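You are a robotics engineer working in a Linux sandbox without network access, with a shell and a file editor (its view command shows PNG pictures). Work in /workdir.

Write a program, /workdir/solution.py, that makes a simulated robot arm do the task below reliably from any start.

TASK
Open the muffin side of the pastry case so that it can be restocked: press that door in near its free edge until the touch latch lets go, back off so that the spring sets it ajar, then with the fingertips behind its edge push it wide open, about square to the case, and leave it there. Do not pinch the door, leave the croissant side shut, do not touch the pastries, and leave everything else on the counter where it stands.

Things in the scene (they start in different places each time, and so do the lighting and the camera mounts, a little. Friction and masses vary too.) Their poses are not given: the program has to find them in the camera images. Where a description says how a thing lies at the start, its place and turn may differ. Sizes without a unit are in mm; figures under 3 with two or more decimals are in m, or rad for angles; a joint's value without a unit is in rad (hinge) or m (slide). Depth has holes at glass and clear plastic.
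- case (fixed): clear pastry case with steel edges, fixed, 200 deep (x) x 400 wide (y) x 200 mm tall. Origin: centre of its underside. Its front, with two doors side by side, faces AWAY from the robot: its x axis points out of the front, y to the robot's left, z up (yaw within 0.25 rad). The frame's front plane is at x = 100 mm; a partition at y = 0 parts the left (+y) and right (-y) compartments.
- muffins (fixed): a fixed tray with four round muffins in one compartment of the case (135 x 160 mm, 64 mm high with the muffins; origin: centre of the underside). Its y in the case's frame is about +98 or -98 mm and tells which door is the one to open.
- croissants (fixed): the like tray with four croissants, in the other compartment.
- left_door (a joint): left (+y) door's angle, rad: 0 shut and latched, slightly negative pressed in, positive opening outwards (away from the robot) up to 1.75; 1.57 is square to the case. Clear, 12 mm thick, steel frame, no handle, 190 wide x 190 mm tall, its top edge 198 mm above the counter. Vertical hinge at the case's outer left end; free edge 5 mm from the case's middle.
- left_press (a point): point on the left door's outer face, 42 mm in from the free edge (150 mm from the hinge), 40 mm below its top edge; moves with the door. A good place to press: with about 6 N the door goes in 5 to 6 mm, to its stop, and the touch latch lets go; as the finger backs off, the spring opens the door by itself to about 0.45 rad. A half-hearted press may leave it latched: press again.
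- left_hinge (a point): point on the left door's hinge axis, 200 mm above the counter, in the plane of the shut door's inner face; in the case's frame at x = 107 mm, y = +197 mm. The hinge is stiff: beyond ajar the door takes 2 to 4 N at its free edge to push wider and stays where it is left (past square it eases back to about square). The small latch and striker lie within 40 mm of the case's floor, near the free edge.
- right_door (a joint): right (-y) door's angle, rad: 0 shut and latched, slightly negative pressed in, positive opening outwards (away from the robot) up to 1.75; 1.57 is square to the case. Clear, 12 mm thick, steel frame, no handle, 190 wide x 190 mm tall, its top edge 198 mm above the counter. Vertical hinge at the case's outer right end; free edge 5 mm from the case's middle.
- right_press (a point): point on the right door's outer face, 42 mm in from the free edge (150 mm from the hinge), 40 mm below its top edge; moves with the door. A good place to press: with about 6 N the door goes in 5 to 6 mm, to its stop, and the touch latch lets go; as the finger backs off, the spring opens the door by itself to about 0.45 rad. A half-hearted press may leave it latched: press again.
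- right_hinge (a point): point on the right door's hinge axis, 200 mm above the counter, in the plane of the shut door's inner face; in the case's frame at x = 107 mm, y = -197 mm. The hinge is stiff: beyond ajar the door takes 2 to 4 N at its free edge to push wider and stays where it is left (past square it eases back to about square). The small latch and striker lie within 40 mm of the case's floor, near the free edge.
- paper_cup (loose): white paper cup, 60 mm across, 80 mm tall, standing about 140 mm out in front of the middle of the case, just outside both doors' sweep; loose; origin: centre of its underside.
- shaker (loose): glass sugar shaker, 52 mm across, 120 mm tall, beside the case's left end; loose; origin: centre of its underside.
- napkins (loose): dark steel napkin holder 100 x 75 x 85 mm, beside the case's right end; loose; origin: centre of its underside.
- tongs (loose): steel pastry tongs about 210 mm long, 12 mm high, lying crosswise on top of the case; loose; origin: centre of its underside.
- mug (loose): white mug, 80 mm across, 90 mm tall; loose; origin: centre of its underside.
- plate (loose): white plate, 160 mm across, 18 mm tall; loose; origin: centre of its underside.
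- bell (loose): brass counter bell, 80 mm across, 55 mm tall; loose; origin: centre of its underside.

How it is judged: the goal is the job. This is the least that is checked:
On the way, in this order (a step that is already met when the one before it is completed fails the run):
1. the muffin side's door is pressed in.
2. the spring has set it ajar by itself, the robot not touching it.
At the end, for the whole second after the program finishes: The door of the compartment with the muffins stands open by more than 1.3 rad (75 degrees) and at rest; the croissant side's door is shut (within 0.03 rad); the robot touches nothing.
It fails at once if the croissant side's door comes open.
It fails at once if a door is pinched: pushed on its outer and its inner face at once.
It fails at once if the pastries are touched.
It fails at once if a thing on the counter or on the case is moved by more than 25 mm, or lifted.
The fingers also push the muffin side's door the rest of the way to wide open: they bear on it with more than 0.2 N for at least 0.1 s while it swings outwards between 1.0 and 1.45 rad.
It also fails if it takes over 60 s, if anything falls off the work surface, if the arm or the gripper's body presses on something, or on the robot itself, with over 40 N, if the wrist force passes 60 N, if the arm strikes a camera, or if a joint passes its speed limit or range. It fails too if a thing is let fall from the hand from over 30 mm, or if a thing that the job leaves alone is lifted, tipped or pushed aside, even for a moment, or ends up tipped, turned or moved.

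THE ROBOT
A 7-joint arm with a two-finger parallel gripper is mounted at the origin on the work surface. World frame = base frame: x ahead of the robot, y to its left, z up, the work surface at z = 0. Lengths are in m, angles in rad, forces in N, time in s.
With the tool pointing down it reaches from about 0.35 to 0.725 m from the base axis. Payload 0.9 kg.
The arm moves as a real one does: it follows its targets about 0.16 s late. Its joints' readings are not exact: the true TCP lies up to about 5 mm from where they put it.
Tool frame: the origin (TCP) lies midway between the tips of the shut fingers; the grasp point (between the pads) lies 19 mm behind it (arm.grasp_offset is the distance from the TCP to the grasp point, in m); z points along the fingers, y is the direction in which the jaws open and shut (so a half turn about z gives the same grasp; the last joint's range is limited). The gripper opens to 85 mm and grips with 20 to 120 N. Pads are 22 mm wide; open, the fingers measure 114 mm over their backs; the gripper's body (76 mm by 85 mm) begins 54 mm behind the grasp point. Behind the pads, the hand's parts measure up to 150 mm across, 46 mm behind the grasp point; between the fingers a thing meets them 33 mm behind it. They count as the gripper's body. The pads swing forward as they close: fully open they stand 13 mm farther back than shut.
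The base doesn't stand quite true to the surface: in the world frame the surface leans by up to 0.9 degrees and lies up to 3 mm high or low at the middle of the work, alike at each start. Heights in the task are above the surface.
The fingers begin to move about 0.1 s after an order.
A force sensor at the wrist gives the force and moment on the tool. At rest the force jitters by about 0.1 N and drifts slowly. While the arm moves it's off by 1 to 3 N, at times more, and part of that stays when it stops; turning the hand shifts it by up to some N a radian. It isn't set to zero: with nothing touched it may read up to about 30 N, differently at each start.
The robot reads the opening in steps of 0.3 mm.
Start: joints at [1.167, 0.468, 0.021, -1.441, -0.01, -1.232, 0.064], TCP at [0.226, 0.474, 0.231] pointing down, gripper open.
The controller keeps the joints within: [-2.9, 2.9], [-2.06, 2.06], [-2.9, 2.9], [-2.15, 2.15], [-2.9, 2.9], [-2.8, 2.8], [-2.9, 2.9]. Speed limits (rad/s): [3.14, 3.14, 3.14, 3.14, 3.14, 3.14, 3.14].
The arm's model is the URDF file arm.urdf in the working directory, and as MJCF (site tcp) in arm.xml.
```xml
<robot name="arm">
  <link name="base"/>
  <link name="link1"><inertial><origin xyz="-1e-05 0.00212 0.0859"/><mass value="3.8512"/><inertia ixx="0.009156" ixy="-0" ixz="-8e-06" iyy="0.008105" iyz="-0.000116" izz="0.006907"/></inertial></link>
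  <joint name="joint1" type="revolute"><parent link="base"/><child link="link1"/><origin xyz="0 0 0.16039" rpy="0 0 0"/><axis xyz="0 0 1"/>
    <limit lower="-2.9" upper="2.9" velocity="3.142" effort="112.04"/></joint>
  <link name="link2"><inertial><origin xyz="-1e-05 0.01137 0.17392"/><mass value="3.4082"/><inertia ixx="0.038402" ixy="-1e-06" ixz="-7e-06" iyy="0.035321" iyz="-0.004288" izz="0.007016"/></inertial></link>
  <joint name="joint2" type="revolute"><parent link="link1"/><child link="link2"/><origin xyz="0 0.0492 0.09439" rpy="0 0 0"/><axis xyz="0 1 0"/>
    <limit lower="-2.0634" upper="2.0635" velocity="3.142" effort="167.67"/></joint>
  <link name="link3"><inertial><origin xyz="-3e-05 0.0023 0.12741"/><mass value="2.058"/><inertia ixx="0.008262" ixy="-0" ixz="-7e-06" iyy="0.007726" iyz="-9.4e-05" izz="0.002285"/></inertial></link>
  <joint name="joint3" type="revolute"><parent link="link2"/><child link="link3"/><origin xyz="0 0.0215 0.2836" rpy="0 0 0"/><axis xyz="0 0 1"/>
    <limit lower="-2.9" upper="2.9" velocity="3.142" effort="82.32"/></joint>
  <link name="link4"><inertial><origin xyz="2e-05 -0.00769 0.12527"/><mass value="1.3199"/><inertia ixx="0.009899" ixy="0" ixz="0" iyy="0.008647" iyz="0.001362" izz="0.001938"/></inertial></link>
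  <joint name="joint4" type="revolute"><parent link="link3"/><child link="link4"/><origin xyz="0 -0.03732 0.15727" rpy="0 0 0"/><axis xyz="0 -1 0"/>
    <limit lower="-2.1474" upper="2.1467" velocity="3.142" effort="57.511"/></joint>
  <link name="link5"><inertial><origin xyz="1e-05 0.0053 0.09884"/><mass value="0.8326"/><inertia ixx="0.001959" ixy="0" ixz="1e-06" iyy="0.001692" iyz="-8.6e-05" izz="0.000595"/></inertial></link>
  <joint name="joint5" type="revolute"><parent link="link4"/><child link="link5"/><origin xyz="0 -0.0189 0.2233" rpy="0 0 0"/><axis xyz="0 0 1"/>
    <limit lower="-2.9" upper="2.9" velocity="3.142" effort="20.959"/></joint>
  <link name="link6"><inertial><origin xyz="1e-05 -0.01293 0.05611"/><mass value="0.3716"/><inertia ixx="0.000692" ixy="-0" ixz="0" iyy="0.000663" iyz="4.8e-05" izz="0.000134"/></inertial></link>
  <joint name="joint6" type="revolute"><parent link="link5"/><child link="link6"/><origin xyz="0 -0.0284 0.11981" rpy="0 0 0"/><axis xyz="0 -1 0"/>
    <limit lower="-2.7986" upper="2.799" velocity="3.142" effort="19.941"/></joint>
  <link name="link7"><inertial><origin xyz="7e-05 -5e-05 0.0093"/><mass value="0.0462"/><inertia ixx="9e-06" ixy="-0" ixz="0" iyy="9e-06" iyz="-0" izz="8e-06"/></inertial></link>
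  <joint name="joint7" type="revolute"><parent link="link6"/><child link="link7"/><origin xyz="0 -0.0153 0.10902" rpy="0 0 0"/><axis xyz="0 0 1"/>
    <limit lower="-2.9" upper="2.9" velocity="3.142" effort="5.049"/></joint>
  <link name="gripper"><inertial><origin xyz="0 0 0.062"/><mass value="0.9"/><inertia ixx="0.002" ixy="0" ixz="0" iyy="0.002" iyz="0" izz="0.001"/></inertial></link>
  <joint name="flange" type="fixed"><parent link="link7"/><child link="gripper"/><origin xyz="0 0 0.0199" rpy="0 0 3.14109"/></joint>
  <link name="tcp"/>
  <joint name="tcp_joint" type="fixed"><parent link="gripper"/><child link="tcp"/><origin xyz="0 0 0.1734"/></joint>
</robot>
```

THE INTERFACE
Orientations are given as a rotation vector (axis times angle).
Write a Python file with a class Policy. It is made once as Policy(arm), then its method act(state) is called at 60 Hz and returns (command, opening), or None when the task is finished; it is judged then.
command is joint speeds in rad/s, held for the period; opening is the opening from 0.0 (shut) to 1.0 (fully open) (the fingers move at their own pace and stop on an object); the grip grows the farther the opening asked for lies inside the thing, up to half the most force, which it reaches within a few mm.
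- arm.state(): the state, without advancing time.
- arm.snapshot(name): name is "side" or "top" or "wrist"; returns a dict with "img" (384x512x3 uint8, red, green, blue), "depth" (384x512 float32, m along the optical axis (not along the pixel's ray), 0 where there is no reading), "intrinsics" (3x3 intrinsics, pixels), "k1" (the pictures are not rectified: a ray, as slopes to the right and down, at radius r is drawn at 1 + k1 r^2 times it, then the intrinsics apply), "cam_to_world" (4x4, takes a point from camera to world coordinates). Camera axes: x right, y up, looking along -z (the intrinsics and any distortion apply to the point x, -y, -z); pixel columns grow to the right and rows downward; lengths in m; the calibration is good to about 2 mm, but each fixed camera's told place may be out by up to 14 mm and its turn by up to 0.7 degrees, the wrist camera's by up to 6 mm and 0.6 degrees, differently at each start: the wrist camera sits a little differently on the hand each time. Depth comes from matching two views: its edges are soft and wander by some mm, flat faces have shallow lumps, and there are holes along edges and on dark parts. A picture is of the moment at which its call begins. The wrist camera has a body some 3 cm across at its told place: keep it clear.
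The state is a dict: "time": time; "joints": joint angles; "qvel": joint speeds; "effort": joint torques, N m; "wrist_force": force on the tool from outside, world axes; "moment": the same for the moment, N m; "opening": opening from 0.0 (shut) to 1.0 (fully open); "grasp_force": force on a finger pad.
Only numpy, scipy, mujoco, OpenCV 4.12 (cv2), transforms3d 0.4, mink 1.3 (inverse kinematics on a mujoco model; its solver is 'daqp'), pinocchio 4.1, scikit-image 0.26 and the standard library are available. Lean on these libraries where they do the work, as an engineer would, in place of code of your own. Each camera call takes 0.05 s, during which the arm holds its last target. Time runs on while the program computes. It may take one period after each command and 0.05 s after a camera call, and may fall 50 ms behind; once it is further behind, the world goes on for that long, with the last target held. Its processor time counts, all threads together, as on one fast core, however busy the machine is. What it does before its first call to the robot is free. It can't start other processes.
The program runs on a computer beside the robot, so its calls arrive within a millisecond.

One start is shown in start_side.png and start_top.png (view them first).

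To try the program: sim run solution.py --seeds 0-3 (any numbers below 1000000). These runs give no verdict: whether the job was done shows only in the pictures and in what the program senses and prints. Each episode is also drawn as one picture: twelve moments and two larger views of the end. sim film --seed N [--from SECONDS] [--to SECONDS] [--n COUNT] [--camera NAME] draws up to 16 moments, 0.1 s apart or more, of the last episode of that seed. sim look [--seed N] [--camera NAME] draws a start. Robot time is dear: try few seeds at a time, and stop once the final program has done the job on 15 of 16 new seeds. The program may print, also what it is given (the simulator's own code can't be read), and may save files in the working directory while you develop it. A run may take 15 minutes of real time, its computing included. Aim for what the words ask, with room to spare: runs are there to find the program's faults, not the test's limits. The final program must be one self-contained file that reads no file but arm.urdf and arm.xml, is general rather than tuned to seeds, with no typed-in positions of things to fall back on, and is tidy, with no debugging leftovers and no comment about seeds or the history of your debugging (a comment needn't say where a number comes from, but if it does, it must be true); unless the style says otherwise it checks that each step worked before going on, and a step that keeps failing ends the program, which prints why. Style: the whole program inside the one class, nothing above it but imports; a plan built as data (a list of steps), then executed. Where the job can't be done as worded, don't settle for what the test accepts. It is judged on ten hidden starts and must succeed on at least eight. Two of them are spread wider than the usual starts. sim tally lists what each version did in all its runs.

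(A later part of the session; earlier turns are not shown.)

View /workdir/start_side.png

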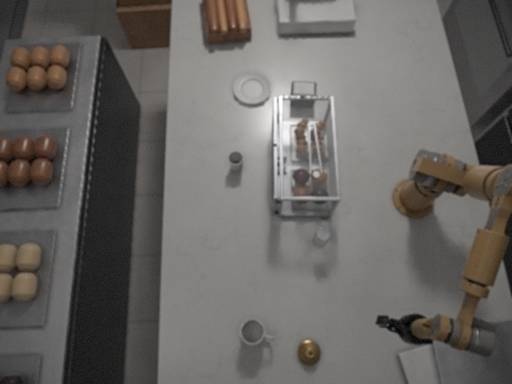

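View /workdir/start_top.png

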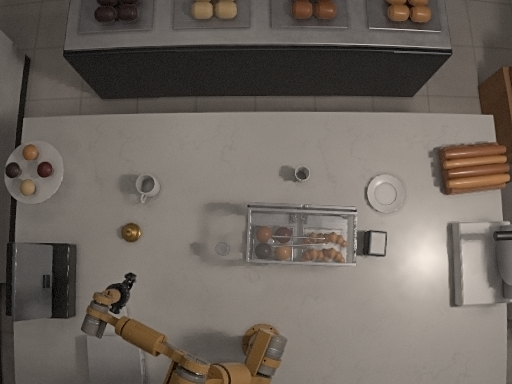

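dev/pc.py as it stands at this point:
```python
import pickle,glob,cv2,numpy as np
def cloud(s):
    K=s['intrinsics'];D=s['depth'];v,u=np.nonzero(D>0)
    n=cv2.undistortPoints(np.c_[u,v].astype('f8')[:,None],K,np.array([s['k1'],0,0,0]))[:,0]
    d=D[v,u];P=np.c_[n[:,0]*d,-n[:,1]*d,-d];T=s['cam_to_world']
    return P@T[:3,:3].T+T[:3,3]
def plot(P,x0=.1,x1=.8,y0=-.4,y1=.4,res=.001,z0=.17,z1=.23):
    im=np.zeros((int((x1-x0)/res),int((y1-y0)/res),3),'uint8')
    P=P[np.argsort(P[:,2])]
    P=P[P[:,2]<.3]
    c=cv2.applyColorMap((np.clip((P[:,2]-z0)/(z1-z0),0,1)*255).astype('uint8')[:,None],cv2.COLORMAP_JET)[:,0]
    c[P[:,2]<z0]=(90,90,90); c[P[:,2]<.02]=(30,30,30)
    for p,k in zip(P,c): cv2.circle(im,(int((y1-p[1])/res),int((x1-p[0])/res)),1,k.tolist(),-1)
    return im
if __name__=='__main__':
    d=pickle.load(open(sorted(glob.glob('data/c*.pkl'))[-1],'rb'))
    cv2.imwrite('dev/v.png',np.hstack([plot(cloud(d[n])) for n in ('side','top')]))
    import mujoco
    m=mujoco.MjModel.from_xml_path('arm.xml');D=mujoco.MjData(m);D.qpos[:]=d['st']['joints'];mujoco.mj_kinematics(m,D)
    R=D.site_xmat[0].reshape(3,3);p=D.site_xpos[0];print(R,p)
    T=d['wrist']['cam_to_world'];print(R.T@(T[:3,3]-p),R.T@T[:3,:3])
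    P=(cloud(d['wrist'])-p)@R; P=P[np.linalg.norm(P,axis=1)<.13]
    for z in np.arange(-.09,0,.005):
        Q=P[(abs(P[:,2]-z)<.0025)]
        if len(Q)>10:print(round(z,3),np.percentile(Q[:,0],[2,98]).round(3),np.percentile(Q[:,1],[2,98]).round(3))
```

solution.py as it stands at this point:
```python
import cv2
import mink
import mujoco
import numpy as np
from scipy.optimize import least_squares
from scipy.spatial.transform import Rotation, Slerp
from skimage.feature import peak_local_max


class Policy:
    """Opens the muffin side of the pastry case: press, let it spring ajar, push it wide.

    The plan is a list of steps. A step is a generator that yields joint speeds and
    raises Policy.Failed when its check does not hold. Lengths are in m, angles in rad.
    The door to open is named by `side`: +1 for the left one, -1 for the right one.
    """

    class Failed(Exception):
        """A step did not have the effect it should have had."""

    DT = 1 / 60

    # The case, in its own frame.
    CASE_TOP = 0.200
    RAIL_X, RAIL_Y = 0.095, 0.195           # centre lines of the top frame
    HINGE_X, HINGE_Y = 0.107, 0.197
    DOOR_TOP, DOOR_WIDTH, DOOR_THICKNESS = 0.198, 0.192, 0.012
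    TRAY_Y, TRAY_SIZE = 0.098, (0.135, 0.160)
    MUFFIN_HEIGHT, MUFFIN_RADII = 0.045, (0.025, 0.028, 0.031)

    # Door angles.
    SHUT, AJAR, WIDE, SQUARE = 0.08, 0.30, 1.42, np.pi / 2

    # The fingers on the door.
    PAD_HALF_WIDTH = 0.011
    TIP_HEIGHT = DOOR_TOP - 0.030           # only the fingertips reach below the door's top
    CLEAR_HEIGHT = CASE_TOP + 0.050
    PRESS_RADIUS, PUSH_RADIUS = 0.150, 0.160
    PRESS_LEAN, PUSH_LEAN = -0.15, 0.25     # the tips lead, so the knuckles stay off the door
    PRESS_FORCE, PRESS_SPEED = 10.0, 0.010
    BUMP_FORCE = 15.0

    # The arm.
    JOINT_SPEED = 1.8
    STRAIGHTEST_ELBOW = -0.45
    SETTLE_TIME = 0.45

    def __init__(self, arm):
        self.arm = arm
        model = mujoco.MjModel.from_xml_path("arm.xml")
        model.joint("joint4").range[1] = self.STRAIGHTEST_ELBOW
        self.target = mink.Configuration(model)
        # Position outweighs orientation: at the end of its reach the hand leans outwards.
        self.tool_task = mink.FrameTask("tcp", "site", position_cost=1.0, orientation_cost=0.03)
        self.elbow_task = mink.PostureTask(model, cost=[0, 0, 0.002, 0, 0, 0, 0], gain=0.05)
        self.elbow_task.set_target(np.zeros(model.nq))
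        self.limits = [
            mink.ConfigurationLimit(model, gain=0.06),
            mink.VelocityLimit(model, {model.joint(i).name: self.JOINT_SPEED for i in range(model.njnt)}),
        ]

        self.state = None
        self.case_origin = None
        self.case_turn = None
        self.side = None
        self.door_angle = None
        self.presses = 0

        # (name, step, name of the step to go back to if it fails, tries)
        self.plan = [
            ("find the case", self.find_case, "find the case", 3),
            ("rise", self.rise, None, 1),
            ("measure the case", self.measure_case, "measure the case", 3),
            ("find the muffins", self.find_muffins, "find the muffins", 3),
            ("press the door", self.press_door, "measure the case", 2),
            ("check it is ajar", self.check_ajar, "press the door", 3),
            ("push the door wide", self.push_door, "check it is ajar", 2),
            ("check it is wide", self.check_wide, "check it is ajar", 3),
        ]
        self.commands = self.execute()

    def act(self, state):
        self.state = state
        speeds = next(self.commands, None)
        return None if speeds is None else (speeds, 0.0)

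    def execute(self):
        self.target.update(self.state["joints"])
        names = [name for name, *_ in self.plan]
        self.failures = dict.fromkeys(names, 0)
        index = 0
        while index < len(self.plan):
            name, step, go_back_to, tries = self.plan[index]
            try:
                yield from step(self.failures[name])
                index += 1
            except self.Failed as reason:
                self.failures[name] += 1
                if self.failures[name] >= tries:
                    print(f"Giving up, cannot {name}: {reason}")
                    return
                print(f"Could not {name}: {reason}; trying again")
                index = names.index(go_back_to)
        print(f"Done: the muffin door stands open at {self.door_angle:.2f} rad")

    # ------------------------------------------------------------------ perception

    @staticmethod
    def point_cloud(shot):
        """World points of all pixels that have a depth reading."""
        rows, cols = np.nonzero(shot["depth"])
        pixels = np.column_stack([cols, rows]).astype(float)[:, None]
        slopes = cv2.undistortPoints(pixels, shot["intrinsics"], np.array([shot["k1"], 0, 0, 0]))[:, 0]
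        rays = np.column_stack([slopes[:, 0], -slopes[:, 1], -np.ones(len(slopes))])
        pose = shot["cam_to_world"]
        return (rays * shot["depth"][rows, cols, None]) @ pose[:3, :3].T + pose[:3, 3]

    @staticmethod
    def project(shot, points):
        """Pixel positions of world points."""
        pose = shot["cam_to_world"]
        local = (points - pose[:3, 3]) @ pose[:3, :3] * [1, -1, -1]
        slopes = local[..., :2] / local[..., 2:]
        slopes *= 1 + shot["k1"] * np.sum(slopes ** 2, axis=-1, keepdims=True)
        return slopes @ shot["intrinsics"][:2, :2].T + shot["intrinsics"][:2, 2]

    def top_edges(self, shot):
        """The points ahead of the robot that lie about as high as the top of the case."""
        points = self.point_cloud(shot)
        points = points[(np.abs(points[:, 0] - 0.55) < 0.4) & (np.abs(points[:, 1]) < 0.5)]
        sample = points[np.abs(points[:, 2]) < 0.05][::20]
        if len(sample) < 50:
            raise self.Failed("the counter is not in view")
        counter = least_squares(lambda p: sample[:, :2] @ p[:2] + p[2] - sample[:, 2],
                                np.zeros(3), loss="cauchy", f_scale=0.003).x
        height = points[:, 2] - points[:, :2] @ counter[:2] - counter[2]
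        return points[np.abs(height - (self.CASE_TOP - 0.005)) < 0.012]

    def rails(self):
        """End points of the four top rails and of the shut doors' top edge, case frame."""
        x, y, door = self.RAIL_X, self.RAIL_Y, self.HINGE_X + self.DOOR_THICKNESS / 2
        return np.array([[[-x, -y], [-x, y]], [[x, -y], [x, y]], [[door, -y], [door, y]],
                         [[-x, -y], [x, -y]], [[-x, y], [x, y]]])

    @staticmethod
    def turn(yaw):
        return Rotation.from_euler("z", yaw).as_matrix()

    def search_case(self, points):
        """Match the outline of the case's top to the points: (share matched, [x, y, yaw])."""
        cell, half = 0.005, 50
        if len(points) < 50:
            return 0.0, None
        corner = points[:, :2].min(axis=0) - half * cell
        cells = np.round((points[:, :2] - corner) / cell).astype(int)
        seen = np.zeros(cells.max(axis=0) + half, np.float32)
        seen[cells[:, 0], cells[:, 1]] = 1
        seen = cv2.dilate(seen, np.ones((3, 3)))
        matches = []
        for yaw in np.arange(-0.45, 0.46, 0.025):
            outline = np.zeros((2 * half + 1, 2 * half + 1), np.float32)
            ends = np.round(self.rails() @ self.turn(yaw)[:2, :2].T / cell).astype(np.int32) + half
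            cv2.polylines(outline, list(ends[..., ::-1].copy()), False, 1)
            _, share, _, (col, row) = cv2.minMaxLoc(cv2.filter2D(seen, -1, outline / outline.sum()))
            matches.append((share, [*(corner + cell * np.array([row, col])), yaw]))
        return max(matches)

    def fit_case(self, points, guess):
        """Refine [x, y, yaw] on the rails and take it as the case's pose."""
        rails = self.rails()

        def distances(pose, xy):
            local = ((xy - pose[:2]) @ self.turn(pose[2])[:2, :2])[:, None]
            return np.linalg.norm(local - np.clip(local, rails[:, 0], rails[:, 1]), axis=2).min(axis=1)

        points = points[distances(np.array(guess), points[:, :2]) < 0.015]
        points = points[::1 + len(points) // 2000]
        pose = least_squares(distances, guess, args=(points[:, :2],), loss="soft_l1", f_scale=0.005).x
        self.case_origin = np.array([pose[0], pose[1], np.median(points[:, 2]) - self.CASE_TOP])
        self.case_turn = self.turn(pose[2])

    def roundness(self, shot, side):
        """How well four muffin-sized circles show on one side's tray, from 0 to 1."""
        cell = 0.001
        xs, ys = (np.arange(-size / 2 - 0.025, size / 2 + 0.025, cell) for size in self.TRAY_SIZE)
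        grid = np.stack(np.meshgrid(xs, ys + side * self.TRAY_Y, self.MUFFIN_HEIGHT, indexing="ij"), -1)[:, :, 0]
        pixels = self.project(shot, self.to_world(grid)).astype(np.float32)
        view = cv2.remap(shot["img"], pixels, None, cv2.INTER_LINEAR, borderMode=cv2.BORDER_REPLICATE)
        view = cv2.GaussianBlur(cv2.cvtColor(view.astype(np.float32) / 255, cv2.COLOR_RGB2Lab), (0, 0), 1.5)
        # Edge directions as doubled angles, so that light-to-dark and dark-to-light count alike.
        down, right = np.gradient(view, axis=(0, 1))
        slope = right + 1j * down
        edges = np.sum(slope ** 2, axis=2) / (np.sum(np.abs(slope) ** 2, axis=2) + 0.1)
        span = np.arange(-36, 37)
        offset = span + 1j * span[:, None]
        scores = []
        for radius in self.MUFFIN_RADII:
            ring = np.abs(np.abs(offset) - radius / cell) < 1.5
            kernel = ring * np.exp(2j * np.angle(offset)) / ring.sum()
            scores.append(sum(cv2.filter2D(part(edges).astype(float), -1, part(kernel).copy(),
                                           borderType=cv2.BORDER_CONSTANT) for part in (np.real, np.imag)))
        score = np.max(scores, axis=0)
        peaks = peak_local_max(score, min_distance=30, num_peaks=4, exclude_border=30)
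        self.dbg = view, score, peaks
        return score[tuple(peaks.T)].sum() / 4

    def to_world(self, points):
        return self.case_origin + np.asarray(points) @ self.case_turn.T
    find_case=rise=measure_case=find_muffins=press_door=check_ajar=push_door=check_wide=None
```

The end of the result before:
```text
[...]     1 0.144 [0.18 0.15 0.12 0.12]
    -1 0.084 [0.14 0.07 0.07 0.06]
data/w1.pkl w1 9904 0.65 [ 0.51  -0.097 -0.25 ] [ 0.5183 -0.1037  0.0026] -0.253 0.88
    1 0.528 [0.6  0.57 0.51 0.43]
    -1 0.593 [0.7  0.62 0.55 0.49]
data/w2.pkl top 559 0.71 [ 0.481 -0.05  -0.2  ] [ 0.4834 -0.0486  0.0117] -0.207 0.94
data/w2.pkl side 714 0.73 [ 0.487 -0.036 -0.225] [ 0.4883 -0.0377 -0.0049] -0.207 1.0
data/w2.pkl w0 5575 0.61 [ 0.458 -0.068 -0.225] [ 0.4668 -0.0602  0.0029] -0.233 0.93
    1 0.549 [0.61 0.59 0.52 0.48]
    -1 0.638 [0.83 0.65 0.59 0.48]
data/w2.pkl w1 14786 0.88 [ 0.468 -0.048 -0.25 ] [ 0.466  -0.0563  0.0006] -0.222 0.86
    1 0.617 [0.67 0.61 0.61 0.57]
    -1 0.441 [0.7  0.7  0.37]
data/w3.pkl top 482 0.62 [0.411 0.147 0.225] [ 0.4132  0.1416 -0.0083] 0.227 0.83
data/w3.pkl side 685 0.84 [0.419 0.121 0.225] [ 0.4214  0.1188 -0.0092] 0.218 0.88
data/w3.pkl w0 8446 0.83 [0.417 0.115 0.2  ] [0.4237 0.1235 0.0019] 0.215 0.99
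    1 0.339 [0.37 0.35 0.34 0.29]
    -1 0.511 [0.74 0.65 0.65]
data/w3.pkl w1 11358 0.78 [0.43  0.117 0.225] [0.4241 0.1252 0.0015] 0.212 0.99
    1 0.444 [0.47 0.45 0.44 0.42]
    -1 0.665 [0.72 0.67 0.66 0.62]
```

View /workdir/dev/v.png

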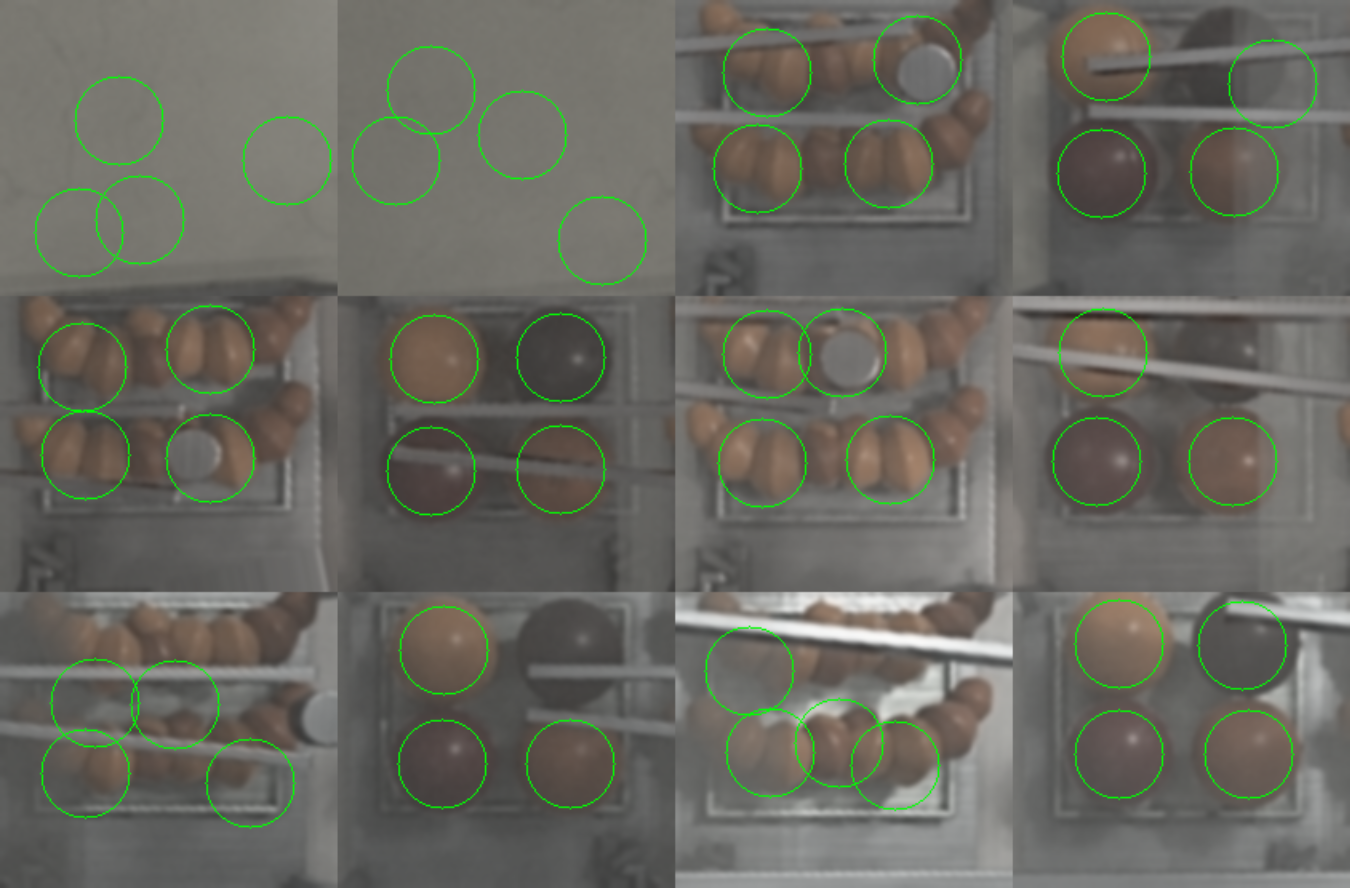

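```bash
cd /workdir; cat > dev/t2.py <<'E'
import sys,time; sys.path[:0]=['.','dev']
from pc import *
from solution import Policy
from skimage.feature import peak_local_max
def feats(self,shot,side):
    cell=.002
    xs, ys = (np.arange(-size / 2 - 0.025, size / 2 + 0.025, cell) for size in self.TRAY_SIZE)
    grid = np.stack(np.meshgrid(xs, ys + side * self.TRAY_Y, self.MUFFIN_HEIGHT, indexing="ij"), -1)[:, :, 0]
    pixels = self.project(shot, self.to_world(grid)).astype(np.float32)
    view = cv2.remap(cv2.GaussianBlur(shot["img"].astype('f4'),(0,0),.7), pixels, None, cv2.INTER_LINEAR, borderMode=cv2.BORDER_REPLICATE)
    occ=cv2.dilate((shot['depth']>0).astype('f4'),np.ones((3,3)))
    w=1-cv2.remap(occ,pixels,None,cv2.INTER_NEAREST,borderValue=1)
    lab=cv2.cvtColor(view/255,cv2.COLOR_RGB2Lab)*np.float32([.3,1,1])
    span=np.arange(-22,23)*cell;r=np.hypot(span,span[:,None])
    def mean(x,k): 
        k=k.astype('f4');return cv2.filter2D(x*w[...,None],-1,k,borderType=0)/(cv2.filter2D(w,-1,k,borderType=0)[...,None]+1e-3)
    disc=r<.026;ring=(r>.034)&(r<.040)
    m=mean(lab,disc);var=(mean(lab**2,disc)-m**2).sum(2)
    mr=mean(lab,ring)
    sc=np.sqrt(((m-mr)**2).sum(2)/(var+1))
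    pk=peak_local_max(sc,min_distance=18,num_peaks=4,exclude_border=10,p_norm=2)
    return view,w,sc,pk
p=Policy(None); rows=[]
for f in sorted(glob.glob('data/w*.pkl')):
    d=pickle.load(open(f,'rb'));row=[]
    P=p.top_edges(d['w1']);s,g=p.search_case(P);p.fit_case(P,g)
    for n in ('w0','w1'):
        for side in (1,-1):
            v,w,sc,pk=feats(p,d[n],side);print(f,n,side,sc[tuple(pk.T)].round(2))
            v=(v*(.5+.5*w[...,None]))[...,::-1].astype('uint8').copy()
            for a in pk:cv2.circle(v,(int(a[1]),int(a[0])),14,(0,255,0))
            row.append(v)
    rows.append(np.hstack(row))
cv2.imwrite('dev/v.png',cv2.resize(np.vstack(rows),None,fx=3,fy=3))
E
python3 dev/t2.py
```

View /workdir/dev/v.png

```text
data/w1.pkl w0 1 [15.83  2.18  2.16  2.06]
data/w1.pkl w0 -1 [4.3  3.4  2.77 2.65]
data/w1.pkl w1 1 [2.27 1.95 1.45]
data/w1.pkl w1 -1 [3.68 2.84 2.54 2.1 ]
data/w2.pkl w0 1 [2.38 2.25 1.81 1.71]
data/w2.pkl w0 -1 [7.22 4.92 2.79 2.43]
data/w2.pkl w1 1 [2.29 2.19 1.89 1.58]
data/w2.pkl w1 -1 [4.49 2.82 2.41 1.83]
data/w3.pkl w0 1 [2.43 1.42 1.33]
data/w3.pkl w0 -1 [3.86 3.85 2.31 1.35]
data/w3.pkl w1 1 [2.14 1.57]
data/w3.pkl w1 -1 [4.47 3.64 3.04 2.28]
```

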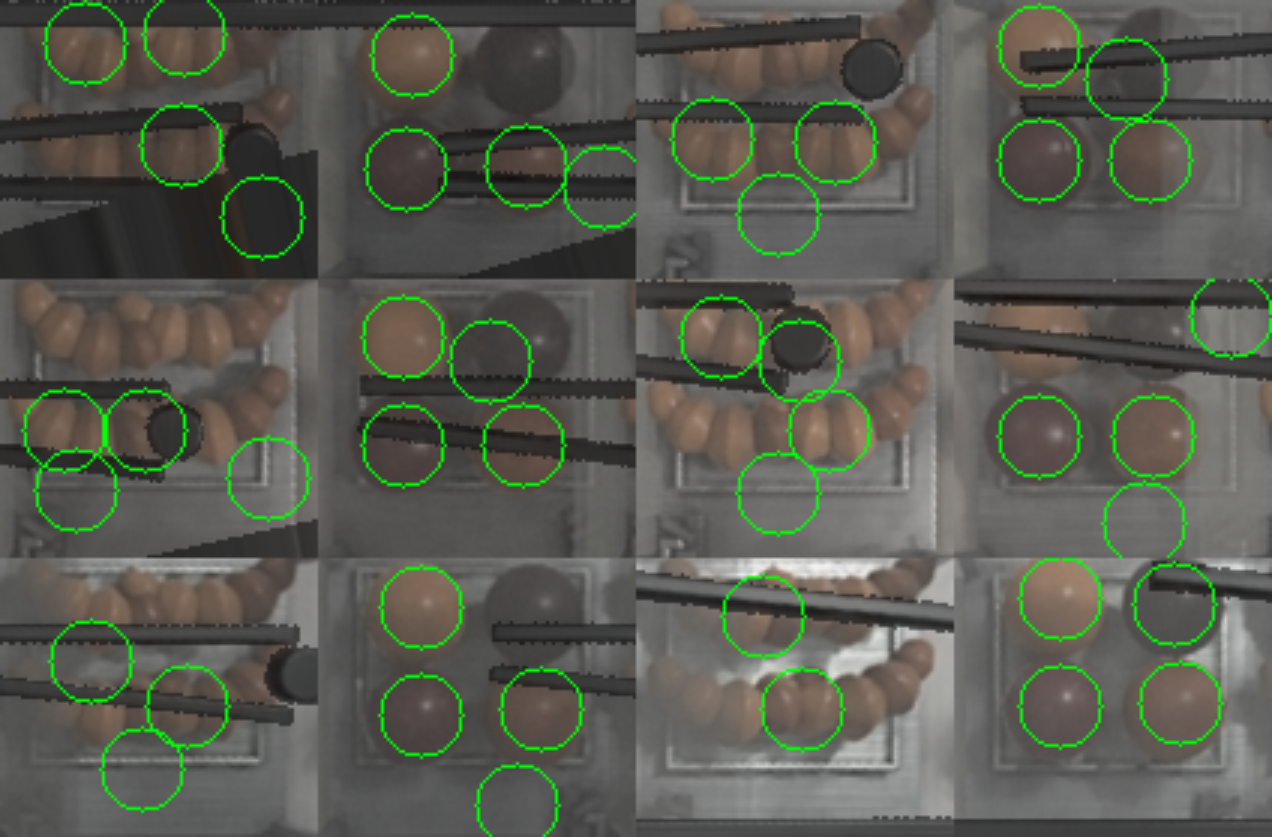

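```bash
cd /workdir; python3 - <<'E'
s=open('solution.py').read()
i=s.index('    def roundness')
s=s[:i]+'''    def muffin_score(self, shot, side):
        """How plainly muffins show on one side's tray: evenly coloured discs, unlike their surround."""
        cell = 0.002
        xs, ys = (np.arange(-size / 2 - 0.03, size / 2 + 0.03, cell) for size in self.TRAY_SIZE)
        grid = np.stack(np.meshgrid(xs, ys + side * self.TRAY_Y, self.MUFFIN_HEIGHT, indexing="ij"), -1)[:, :, 0]
        pixels = self.project(shot, self.to_world(grid)).astype(np.float32)
        colour = cv2.cvtColor(cv2.GaussianBlur(shot["img"].astype(np.float32) / 255, (0, 0), 0.7), cv2.COLOR_RGB2Lab)
        colour = cv2.remap(colour, pixels, None, cv2.INTER_LINEAR) * np.float32([0.3, 1, 1])
        # What is seen through the clear top has no depth; what has depth (tongs, frame) is in the way.
        hidden = cv2.dilate((shot["depth"] > 0).astype(np.float32), np.ones((3, 3)))
        seen = 1 - cv2.remap(hidden, pixels, None, cv2.INTER_NEAREST, borderValue=1)

        def mean(image, window):
            return cv2.filter2D(image, -1, window / window.sum(), borderType=cv2.BORDER_CONSTANT)

        def seen_mean(image, window):
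            return mean(image * seen[..., None], window) / (mean(seen, window)[..., None] + 1e-6)

        span = np.arange(-20, 21) * cell
        radius = np.hypot(span, span[:, None]) / self.MUFFIN_RADIUS
        disc, ring = radius < 0.85, (radius > 1.1) & (radius < 1.3)
        inside = seen_mean(colour, disc)
        spread = np.sum(seen_mean(colour ** 2, disc) - inside ** 2, axis=2)
        contrast = np.sum((inside - seen_mean(colour, ring)) ** 2, axis=2)
        score = np.sqrt(contrast / (np.abs(spread) + 1)) * (mean(seen, disc) > 0.5)
        peaks = peak_local_max(score, min_distance=18, num_peaks=3, exclude_border=10, p_norm=2)
        return score[tuple(peaks.T)].sum() / 3

    def measure_door(self, points, side):
        """A door's angle, from the points on its top edge."""
        local = ((points - self.case_origin) @ self.case_turn)[:, :2] - [self.HINGE_X, side * self.HINGE_Y]
        radius = np.linalg.norm(local, axis=1)
        angle = np.arctan2(local[:, 0], -side * local[:, 1]) - self.DOOR_THICKNESS / 2 / radius
        near = (radius > 0.06) & (radius < self.DOOR_WIDTH) & (local[:, 0] > -0.002)
        radius, angle = radius[near], angle[near]
        on_edge = np.abs(angle - np.arange(-0.05, 1.8, 0.01)[:, None]) * radius < self.DOOR_THICKNESS / 2
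        on_edge = on_edge[np.argmax(on_edge.sum(axis=1))]
        if on_edge.sum() < 50 or np.ptp(radius[on_edge]) < 0.06:
            raise self.Failed("the door's top edge is not in view")
        return float(np.median(angle[on_edge]))

    # ------------------------------------------------------------------ motion

    def to_world(self, points):
        return self.case_origin + np.asarray(points) @ self.case_turn.T

    def pose(self, point, yaw, lean):
        """Tool pose for a point and yaw in the case's frame; with lean > 0 the tips point outwards."""
        down = Rotation.from_euler("ZYX", [yaw, -lean, np.pi]).as_matrix()
        return self.to_world(point), self.case_turn @ down

    def door_pose(self, angle, radius, offset, height, lean):
        """Tool pose at a radius from the hinge, `offset` outside the inner face of a door at `angle`."""
        yaw = self.side * angle
        hinge = np.array([self.HINGE_X, self.side * self.HINGE_Y, height])
        return self.pose(hinge + self.turn(yaw) @ [offset, -self.side * radius, 0], yaw, lean)

    def tool_pose(self):
        pose = self.target.get_transform_frame_to_world("tcp", "site")
        return pose.translation(), pose.rotation().as_matrix()

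    def servo(self, position, rotation):
        """Joint speeds that bring the commanded pose to the given one in this period."""
        self.tool_task.set_target(mink.SE3.from_rotation_and_translation(mink.SO3.from_matrix(rotation), position))
        speeds = mink.solve_ik(self.target, [self.tool_task, self.elbow_task], self.DT, "daqp",
                               damping=1e-5, limits=self.limits)
        self.target.integrate_inplace(speeds, self.DT)
        return speeds

    def follow(self, path, duration, guarded=True):
        """Run smoothly along path(0..1); stop if the hand meets something that does not give."""
        rest = self.state["wrist_force"].copy()
        for t in np.linspace(0, 1, int(duration / self.DT)):
            if guarded and np.linalg.norm(self.state["wrist_force"] - rest) > self.BUMP_FORCE:
                raise self.Failed("the hand met an obstacle")
            yield self.servo(*path(min(t ** 3 * (10 - 15 * t + 6 * t * t), 1.0)))
        if np.linalg.norm(self.tool_pose()[0] - path(1.0)[0]) > 0.01:
            raise self.Failed("the place is out of reach")

    def move(self, position, rotation, speed=0.25, guarded=True):
        """Straight move of the tool at the given mean speed."""
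        start, start_rotation = self.tool_pose()
        turns = Rotation.from_matrix([start_rotation, rotation])
        slerp = Slerp([0, 1], turns)
        duration = max(0.5, np.linalg.norm(position - start) / speed, (turns[1] * turns[0].inv()).magnitude() / 0.7)
        yield from self.follow(lambda u: (start + u * (position - start), slerp(u).as_matrix()), duration, guarded)

    def wait(self, duration):
        for _ in range(int(duration / self.DT)):
            yield np.zeros(7)

    def lift(self, height):
        """Go straight up to a height, unless the tool is above it already."""
        position, rotation = self.tool_pose()
        if position[2] < height:
            yield from self.move(np.array([*position[:2], height]), rotation, speed=0.12, guarded=False)

    def look(self, point, lean):
        """A wrist picture, taken at rest from a place in the case's frame."""
        yield from self.move(*self.pose(point, 0, lean))
        yield from self.wait(self.SETTLE_TIME)
        return self.arm.snapshot("wrist")

    def look_at_door(self, attempt):
        shot = yield from self.look([0.08, self.side * (0.09 - 0.03 * attempt), 0.38], lean=0.35)
        points = self.top_edges(shot)
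        self.door_angle = self.measure_door(points, self.side)
        print(f"The muffin door is at {self.door_angle:.2f} rad")

    # ------------------------------------------------------------------ steps

    def find_case(self, attempt):
        """Rough pose of the case from the better of the two fixed cameras."""
        yield from self.wait(0.1)
        views = [self.top_edges(self.arm.snapshot(name)) for name in ("top", "side")]
        (share, guess), points = max(((self.search_case(view), view) for view in views), key=lambda m: m[0][0])
        if share < 0.4:
            raise self.Failed("no outline of its size in the fixed cameras")
        self.fit_case(points, guess)

    def rise(self, attempt):
        yield from self.lift(self.CASE_TOP + 0.13)

    def measure_case(self, attempt):
        """Exact pose of the case from the wrist camera, straight above it."""
        shot = yield from self.look([-0.055, -0.015, 0.45 + 0.02 * attempt], lean=0.15)
        points = self.top_edges(shot)
        share, guess = self.search_case(points)
        if share < 0.5:
            raise self.Failed("its frame is not in view")
        self.fit_case(points, guess)
        if share < 0.8:
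            raise self.Failed("only part of its frame is in view")

    def find_muffins(self, attempt):
        """Compare the trays from two places, since the tongs hide a part of them from each."""
        scores = np.zeros(2)
        for x in (-0.055, 0.0):
            shot = yield from self.look([x - 0.02 * attempt, -0.015, 0.45 - 0.04 * attempt], lean=0.15)
            scores += [self.muffin_score(shot, side) for side in (1, -1)]
        if scores.max() <= 1.15 * scores.min():
            raise self.Failed("the two trays look alike")
        self.side = 1 if scores[0] > scores[1] else -1
        print(f"The muffins are on the {'left' if self.side > 0 else 'right'}"
              f" (scores: left {scores[0]:.1f}, right {scores[1]:.1f})")

    def press_door(self, attempt):
        """Press the door to its stop with the side of the shut fingertips, then get out of its way."""
        if self.door_angle > self.SHUT:
            return

        def before_door(gap, height=self.TIP_HEIGHT, lean=self.PRESS_LEAN):
            offset = self.DOOR_THICKNESS + self.PAD_HALF_WIDTH + gap
            return self.door_pose(0, self.PRESS_RADIUS, offset, height, lean)

        yield from self.move(*before_door(0.02, self.CLEAR_HEIGHT + 0.03, lean=0))
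        yield from self.move(*before_door(0.02), speed=0.07)
        yield from self.wait(self.SETTLE_TIME)
        rest = self.state["wrist_force"].copy()
        force = self.PRESS_FORCE + 3 * self.presses
        self.presses += 1
        pressed = False
        for gap in np.arange(0.02, -0.025, -self.PRESS_SPEED * self.DT):
            yield self.servo(*before_door(gap))
            pressed = (self.state["wrist_force"] - rest) @ self.case_turn[:, 0] > force
            if pressed:
                break
        yield from self.wait(0.3)
        yield from self.move(*before_door(0.085, self.TIP_HEIGHT + 0.02, lean=0), speed=0.1, guarded=False)
        yield from self.lift(self.CLEAR_HEIGHT)
        if not pressed:
            raise self.Failed("the fingers did not feel the door")

    def check_ajar(self, attempt):
        yield from self.look_at_door(attempt)
        if self.door_angle < self.AJAR:
            raise self.Failed("the door has not sprung open")

    def push_door(self, attempt):
        """Lower the fingertips behind the door's edge and sweep them round the hinge to square."""

        def behind_door(angle, height=self.TIP_HEIGHT):
            return self.door_pose(angle, self.PUSH_RADIUS, -self.PAD_HALF_WIDTH, height, self.PUSH_LEAN)

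        start = max(self.door_angle - 0.15, self.door_angle / 2)
        end = self.SQUARE + 0.04 * attempt
        yield from self.move(*behind_door(start, self.CLEAR_HEIGHT))
        yield from self.wait(self.SETTLE_TIME)
        yield from self.move(*behind_door(start), speed=0.05)
        yield from self.follow(lambda u: behind_door(start + u * (end - start)), 4.0)
        yield from self.wait(self.SETTLE_TIME)
        yield from self.move(*behind_door(end - 0.15), speed=0.04)
        yield from self.move(*behind_door(end - 0.15, self.CLEAR_HEIGHT), speed=0.08)

    def check_wide(self, attempt):
        yield from self.look_at_door(attempt)
        if self.door_angle < self.WIDE:
            raise self.Failed("the door is short of square")
'''
s=s.replace("MUFFIN_HEIGHT, MUFFIN_RADII = 0.045, (0.025, 0.028, 0.031)","MUFFIN_HEIGHT, MUFFIN_RADIUS = 0.045, 0.031")
s=s.replace("self.door_angle = None","self.door_angle = 0.0")
s=s.replace("        self.arm = arm\n","        cv2.setNumThreads(1)\n        self.arm = arm\n")
open('solution.py','w').write(s)
E
cat > dev/reach.py <<'E'
import sys,time; sys.path[:0]=['.','dev']
import numpy as np, itertools
from solution import Policy
class A:
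    def snapshot(s,n): return None
for x,y,yaw,side in [(.47,0,0,1),(.38,0,0,1),(.38,.15,-.25,-1),(.53,-.1,-.25,-1),(.53,-.1,-.25,1),(.53,.13,-.25,1),(.53,-.13,.25,-1),(.57,.16,-.25,1),(.57,-.16,.25,-1),(.57,.16,.25,-1),(.6,0,0,1)]:
    p=Policy(A());p.state={'wrist_force':np.zeros(3)};p.target.update(np.array([1.167, 0.468, 0.021, -1.441, -0.01, -1.232, 0.064]))
    p.case_origin=np.array([x,y,0]);p.case_turn=p.turn(yaw);p.side=side
    out=[];orig=p.servo
    def sv(pos,R):
        v=orig(pos,R);a,B=p.tool_pose();L.append((np.linalg.norm(a-pos),np.arccos(min(1,B[:,2]@R[:,2])),abs(v).max(),a[2],*v,*p.target.q));return v
    p.servo=sv
    def press():
        yield from p.press_door(0)
    def push():
        p.door_angle=.45;yield from p.push_door(0)
    print(x,y,yaw,side)
    for n,g in [('rise',p.rise(0)),('look',p.look([-.055,-.015,.45],.15)),('press',press()),('l',p.look([.08,side*.09,.38],.35)),('push',push()),('l',p.look([.08,side*.09,.38],.35))]:
        L=[];k=0;e='';t=time.process_time()
        try:
            for v in g:k+=1
        except p.Failed as E:e=str(E)
        L=np.array(L);low=L[:,3]<.2
        print('   %-6s t=%.1f err=%.1fmm tilt=%.2f lowtilt=%.2f v=%.2f acc=%.1f q3=%.2f q5=%.2f cpu/tick=%.1fms %s'%(n,k/60,L[:,0].max()*1e3,L[:,1].max(),L[low,1].max() if low.any() else 0,L[:,2].max(),abs(np.diff(L[:,4:11],axis=0)).max()*60,abs(L[:,13]).max(),abs(L[:,15]).max(),(time.process_time()-t)/k*1e3,e))
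E
python3 dev/reach.py
```

```text
0.47 0 0 1
   rise   t=0.8 err=0.0mm tilt=0.00 lowtilt=0.00 v=0.62 acc=2.5 q3=0.03 q5=0.01 cpu/tick=0.3ms 
   look   t=2.6 err=0.0mm tilt=0.00 lowtilt=0.00 v=0.84 acc=1.5 q3=0.32 q5=0.03 cpu/tick=0.2ms 
   press  t=9.5 err=0.1mm tilt=0.00 lowtilt=0.00 v=1.03 acc=4.6 q3=0.27 q5=0.06 cpu/tick=0.3ms the fingers did not feel the door
   l      t=1.2 err=0.1mm tilt=0.00 lowtilt=0.00 v=1.80 acc=11.0 q3=0.12 q5=0.05 cpu/tick=0.2ms 
   push   t=8.8 err=0.1mm tilt=0.01 lowtilt=0.00 v=1.61 acc=10.4 q3=0.84 q5=0.47 cpu/tick=0.3ms 
   l      t=2.5 err=0.1mm tilt=0.00 lowtilt=0.00 v=1.28 acc=7.4 q3=0.84 q5=0.47 cpu/tick=0.3ms 
0.38 0 0 1
   rise   t=0.8 err=0.0mm tilt=0.00 lowtilt=0.00 v=0.62 acc=2.5 q3=0.03 q5=0.01 cpu/tick=0.3ms 
   look   t=2.5 err=0.0mm tilt=0.00 lowtilt=0.00 v=0.69 acc=1.5 q3=0.37 q5=0.07 cpu/tick=0.3ms 
   press  t=9.5 err=0.1mm tilt=0.00 lowtilt=0.00 v=1.04 acc=3.9 q3=0.35 q5=0.08 cpu/tick=0.3ms the fingers did not feel the door
   l      t=1.2 err=0.1mm tilt=0.00 lowtilt=0.00 v=1.38 acc=6.5 q3=0.05 q5=0.12 cpu/tick=0.2ms 
   push   t=8.8 err=0.1mm tilt=0.00 lowtilt=0.00 v=1.80 acc=12.8 q3=0.24 q5=0.19 cpu/tick=0.3ms 
   l      t=2.5 err=0.0mm tilt=0.00 lowtilt=0.00 v=1.58 acc=2.9 q3=0.24 q5=0.25 cpu/tick=0.2ms 
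0.38 0.15 -0.25 -1
   rise   t=0.8 err=0.0mm tilt=0.00 lowtilt=0.00 v=0.62 acc=2.5 q3=0.03 q5=0.01 cpu/tick=0.3ms 
   look   t=2.4 err=0.0mm tilt=0.00 lowtilt=0.00 v=0.82 acc=1.4 q3=0.22 q5=0.12 cpu/tick=0.3ms 
   press  t=9.5 err=0.1mm tilt=0.00 lowtilt=0.00 v=0.95 acc=3.7 q3=0.23 q5=0.12 cpu/tick=0.3ms the fingers did not feel the door
   l      t=1.2 err=0.1mm tilt=0.00 lowtilt=0.00 v=1.41 acc=6.3 q3=0.08 q5=0.19 cpu/tick=0.2ms 
   push   t=8.8 err=0.1mm tilt=0.00 lowtilt=0.00 v=1.19 acc=6.7 q3=0.11 q5=0.25 cpu/tick=0.3ms 
   l      t=2.5 err=0.0mm tilt=0.00 lowtilt=0.00 v=1.11 acc=2.0 q3=0.07 q5=0.30 cpu/tick=0.3ms 
0.53 -0.1 -0.25 -1
   rise   t=0.8 err=0.0mm tilt=0.00 lowtilt=0.00 v=0.62 acc=2.5 q3=0.03 q5=0.01 cpu/tick=0.4ms 
   look   t=3.0 err=0.0mm tilt=0.00 lowtilt=0.00 v=0.96 acc=1.4 q3=0.32 q5=0.07 cpu/tick=0.3ms 
   press  t=9.5 err=0.2mm tilt=0.05 lowtilt=0.03 v=1.80 acc=87.7 q3=1.59 q5=1.38 cpu/tick=0.3ms the fingers did not feel the door
   l      t=1.2 err=0.3mm tilt=0.08 lowtilt=0.00 v=1.80 acc=59.7 q3=1.58 q5=1.37 cpu/tick=0.2ms 
   push   t=8.7 err=0.5mm tilt=0.17 lowtilt=0.14 v=1.80 acc=48.0 q3=1.58 q5=1.70 cpu/tick=0.3ms 
   l      t=2.4 err=0.1mm tilt=0.00 lowtilt=0.00 v=1.50 acc=5.7 q3=1.57 q5=1.67 cpu/tick=0.3ms 
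0.53 -0.1 -0.25 1
   rise   t=0.8 err=0.0mm tilt=0.00 lowtilt=0.00 v=0.62 acc=2.5 q3=0.03 q5=0.01 cpu/tick=0.4ms 
   look   t=3.0 err=0.0mm tilt=0.00 lowtilt=0.00 v=0.96 acc=1.4 q3=0.32 q5=0.07 cpu/tick=0.3ms 
   press  t=9.5 err=0.2mm tilt=0.06 lowtilt=0.03 v=1.80 acc=140.7 q3=1.62 q5=1.41 cpu/tick=0.3ms the fingers did not feel the door
   l      t=1.2 err=0.3mm tilt=0.06 lowtilt=0.00 v=1.80 acc=55.1 q3=1.60 q5=1.40 cpu/tick=0.2ms 
   push   t=8.7 err=0.6mm tilt=0.19 lowtilt=0.17 v=1.80 acc=53.0 q3=1.80 q5=1.42 cpu/tick=0.3ms 
   l      t=2.4 err=0.1mm tilt=0.00 lowtilt=0.00 v=1.25 acc=5.5 q3=1.79 q5=1.39 cpu/tick=0.3ms 
0.53 0.13 -0.25 1
   rise   t=0.8 err=0.0mm tilt=0.00 lowtilt=0.00 v=0.62 acc=2.5 q3=0.03 q5=0.01 cpu/tick=0.4ms 
   look   t=2.4 err=0.0mm tilt=0.00 lowtilt=0.00 v=0.66 acc=1.1 q3=0.22 q5=0.03 cpu/tick=0.3ms 
   press  t=9.5 err=0.2mm tilt=0.06 lowtilt=0.04 v=1.80 acc=143.0 q3=1.63 q5=1.43 cpu/tick=0.3ms the fingers did not feel the door
   l      t=1.2 err=0.4mm tilt=0.02 lowtilt=0.00 v=1.80 acc=43.6 q3=1.62 q5=1.42 cpu/tick=0.2ms 
   push   t=8.7 err=0.7mm tilt=0.22 lowtilt=0.22 v=1.80 acc=51.9 q3=1.78 q5=1.46 cpu/tick=0.3ms 
   l      t=2.4 err=0.1mm tilt=0.00 lowtilt=0.00 v=1.41 acc=5.1 q3=1.76 q5=1.43 cpu/tick=0.3ms 
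0.53 -0.13 0.25 -1
   rise   t=0.8 err=0.0mm tilt=0.00 lowtilt=0.00 v=0.62 acc=2.5 q3=0.03 q5=0.01 cpu/tick=0.4ms 
   look   t=3.2 err=0.0mm tilt=0.00 lowtilt=0.00 v=1.07 acc=1.5 q3=0.32 q5=0.17 cpu/tick=0.3ms 
   press  t=9.5 err=0.2mm tilt=0.06 lowtilt=0.04 v=1.80 acc=143.1 q3=1.63 q5=1.43 cpu/tick=0.3ms the fingers did not feel the door
   l      t=1.2 err=0.3mm tilt=0.02 lowtilt=0.00 v=1.80 acc=28.0 q3=1.62 q5=1.42 cpu/tick=0.2ms 
   push   t=8.7 err=0.7mm tilt=0.23 lowtilt=0.22 v=1.80 acc=47.1 q3=1.59 q5=1.72 cpu/tick=0.3ms 
   l      t=2.4 err=0.1mm tilt=0.00 lowtilt=0.00 v=1.66 acc=5.2 q3=1.58 q5=1.68 cpu/tick=0.2ms 
0.57 0.16 -0.25 1
   rise   t=0.8 err=0.0mm tilt=0.00 lowtilt=0.00 v=0.62 acc=2.5 q3=0.03 q5=0.01 cpu/tick=0.3ms 
   look   t=2.4 err=0.0mm tilt=0.00 lowtilt=0.00 v=0.67 acc=1.3 q3=0.19 q5=0.02 cpu/tick=0.2ms 
   press  t=9.5 err=0.5mm tilt=0.15 lowtilt=0.15 v=1.80 acc=139.0 q3=1.71 q5=1.54 cpu/tick=0.3ms the fingers did not feel the door
   l      t=1.2 err=0.3mm tilt=0.00 lowtilt=0.00 v=1.70 acc=17.3 q3=1.64 q5=1.47 cpu/tick=0.2ms 
   push   t=8.7 err=1.1mm tilt=0.37 lowtilt=0.37 v=1.80 acc=51.9 q3=1.76 q5=1.50 cpu/tick=0.3ms 
   l      t=2.4 err=0.1mm tilt=0.00 lowtilt=0.00 v=1.45 acc=4.3 q3=1.75 q5=1.46 cpu/tick=0.3ms 
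0.57 -0.16 0.25 -1
   rise   t=0.8 err=0.0mm tilt=0.00 lowtilt=0.00 v=0.62 acc=2.5 q3=0.03 q5=0.01 cpu/tick=0.3ms 
   look   t=3.4 err=0.0mm tilt=0.00 lowtilt=0.00 v=1.08 acc=1.5 q3=0.29 q5=0.18 cpu/tick=0.3ms 
   press  t=9.5 err=0.5mm tilt=0.15 lowtilt=0.15 v=1.80 acc=138.4 q3=1.68 q5=1.54 cpu/tick=0.3ms the fingers did not feel the door
   l      t=1.2 err=0.3mm tilt=0.00 lowtilt=0.00 v=1.70 acc=17.5 q3=1.64 q5=1.47 cpu/tick=0.2ms 
   push   t=8.7 err=1.1mm tilt=0.37 lowtilt=0.37 v=1.80 acc=49.0 q3=1.59 q5=1.75 cpu/tick=0.3ms 
   l      t=2.4 err=0.1mm tilt=0.00 lowtilt=0.00 v=1.66 acc=4.3 q3=1.58 q5=1.71 cpu/tick=0.3ms 
0.57 0.16 0.25 -1
   rise   t=0.8 err=0.0mm tilt=0.00 lowtilt=0.00 v=0.62 acc=2.5 q3=0.03 q5=0.01 cpu/tick=0.4ms 
   look   t=2.3 err=0.0mm tilt=0.00 lowtilt=0.00 v=0.83 acc=1.5 q3=0.16 q5=0.05 cpu/tick=0.3ms 
   press  t=9.5 err=0.5mm tilt=0.16 lowtilt=0.16 v=1.80 acc=138.8 q3=1.68 q5=1.54 cpu/tick=0.3ms the fingers did not feel the door
   l      t=1.2 err=0.4mm tilt=0.02 lowtilt=0.00 v=1.80 acc=26.4 q3=1.64 q5=1.47 cpu/tick=0.2ms 
   push   t=8.7 err=1.0mm tilt=0.34 lowtilt=0.32 v=1.80 acc=46.5 q3=1.58 q5=1.75 cpu/tick=0.3ms 
   l      t=2.4 err=0.1mm tilt=0.00 lowtilt=0.00 v=1.46 acc=4.7 q3=1.57 q5=1.71 cpu/tick=0.2ms 
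0.6 0 0 1
   rise   t=0.8 err=0.0mm tilt=0.00 lowtilt=0.00 v=0.62 acc=2.5 q3=0.03 q5=0.01 cpu/tick=0.3ms 
   look   t=2.8 err=0.0mm tilt=0.00 lowtilt=0.00 v=0.92 acc=1.4 q3=0.22 q5=0.08 cpu/tick=0.3ms 
   press  t=9.5 err=0.6mm tilt=0.19 lowtilt=0.19 v=1.80 acc=139.5 q3=1.69 q5=1.55 cpu/tick=0.3ms the fingers did not feel the door
   l      t=1.2 err=0.4mm tilt=0.01 lowtilt=0.00 v=1.80 acc=22.3 q3=1.63 q5=1.48 cpu/tick=0.2ms 
   push   t=8.7 err=1.1mm tilt=0.37 lowtilt=0.35 v=1.80 acc=52.2 q3=1.79 q5=1.46 cpu/tick=0.3ms 
   l      t=2.4 err=0.1mm tilt=0.00 lowtilt=0.00 v=1.33 acc=4.6 q3=1.78 q5=1.43 cpu/tick=0.3ms
```

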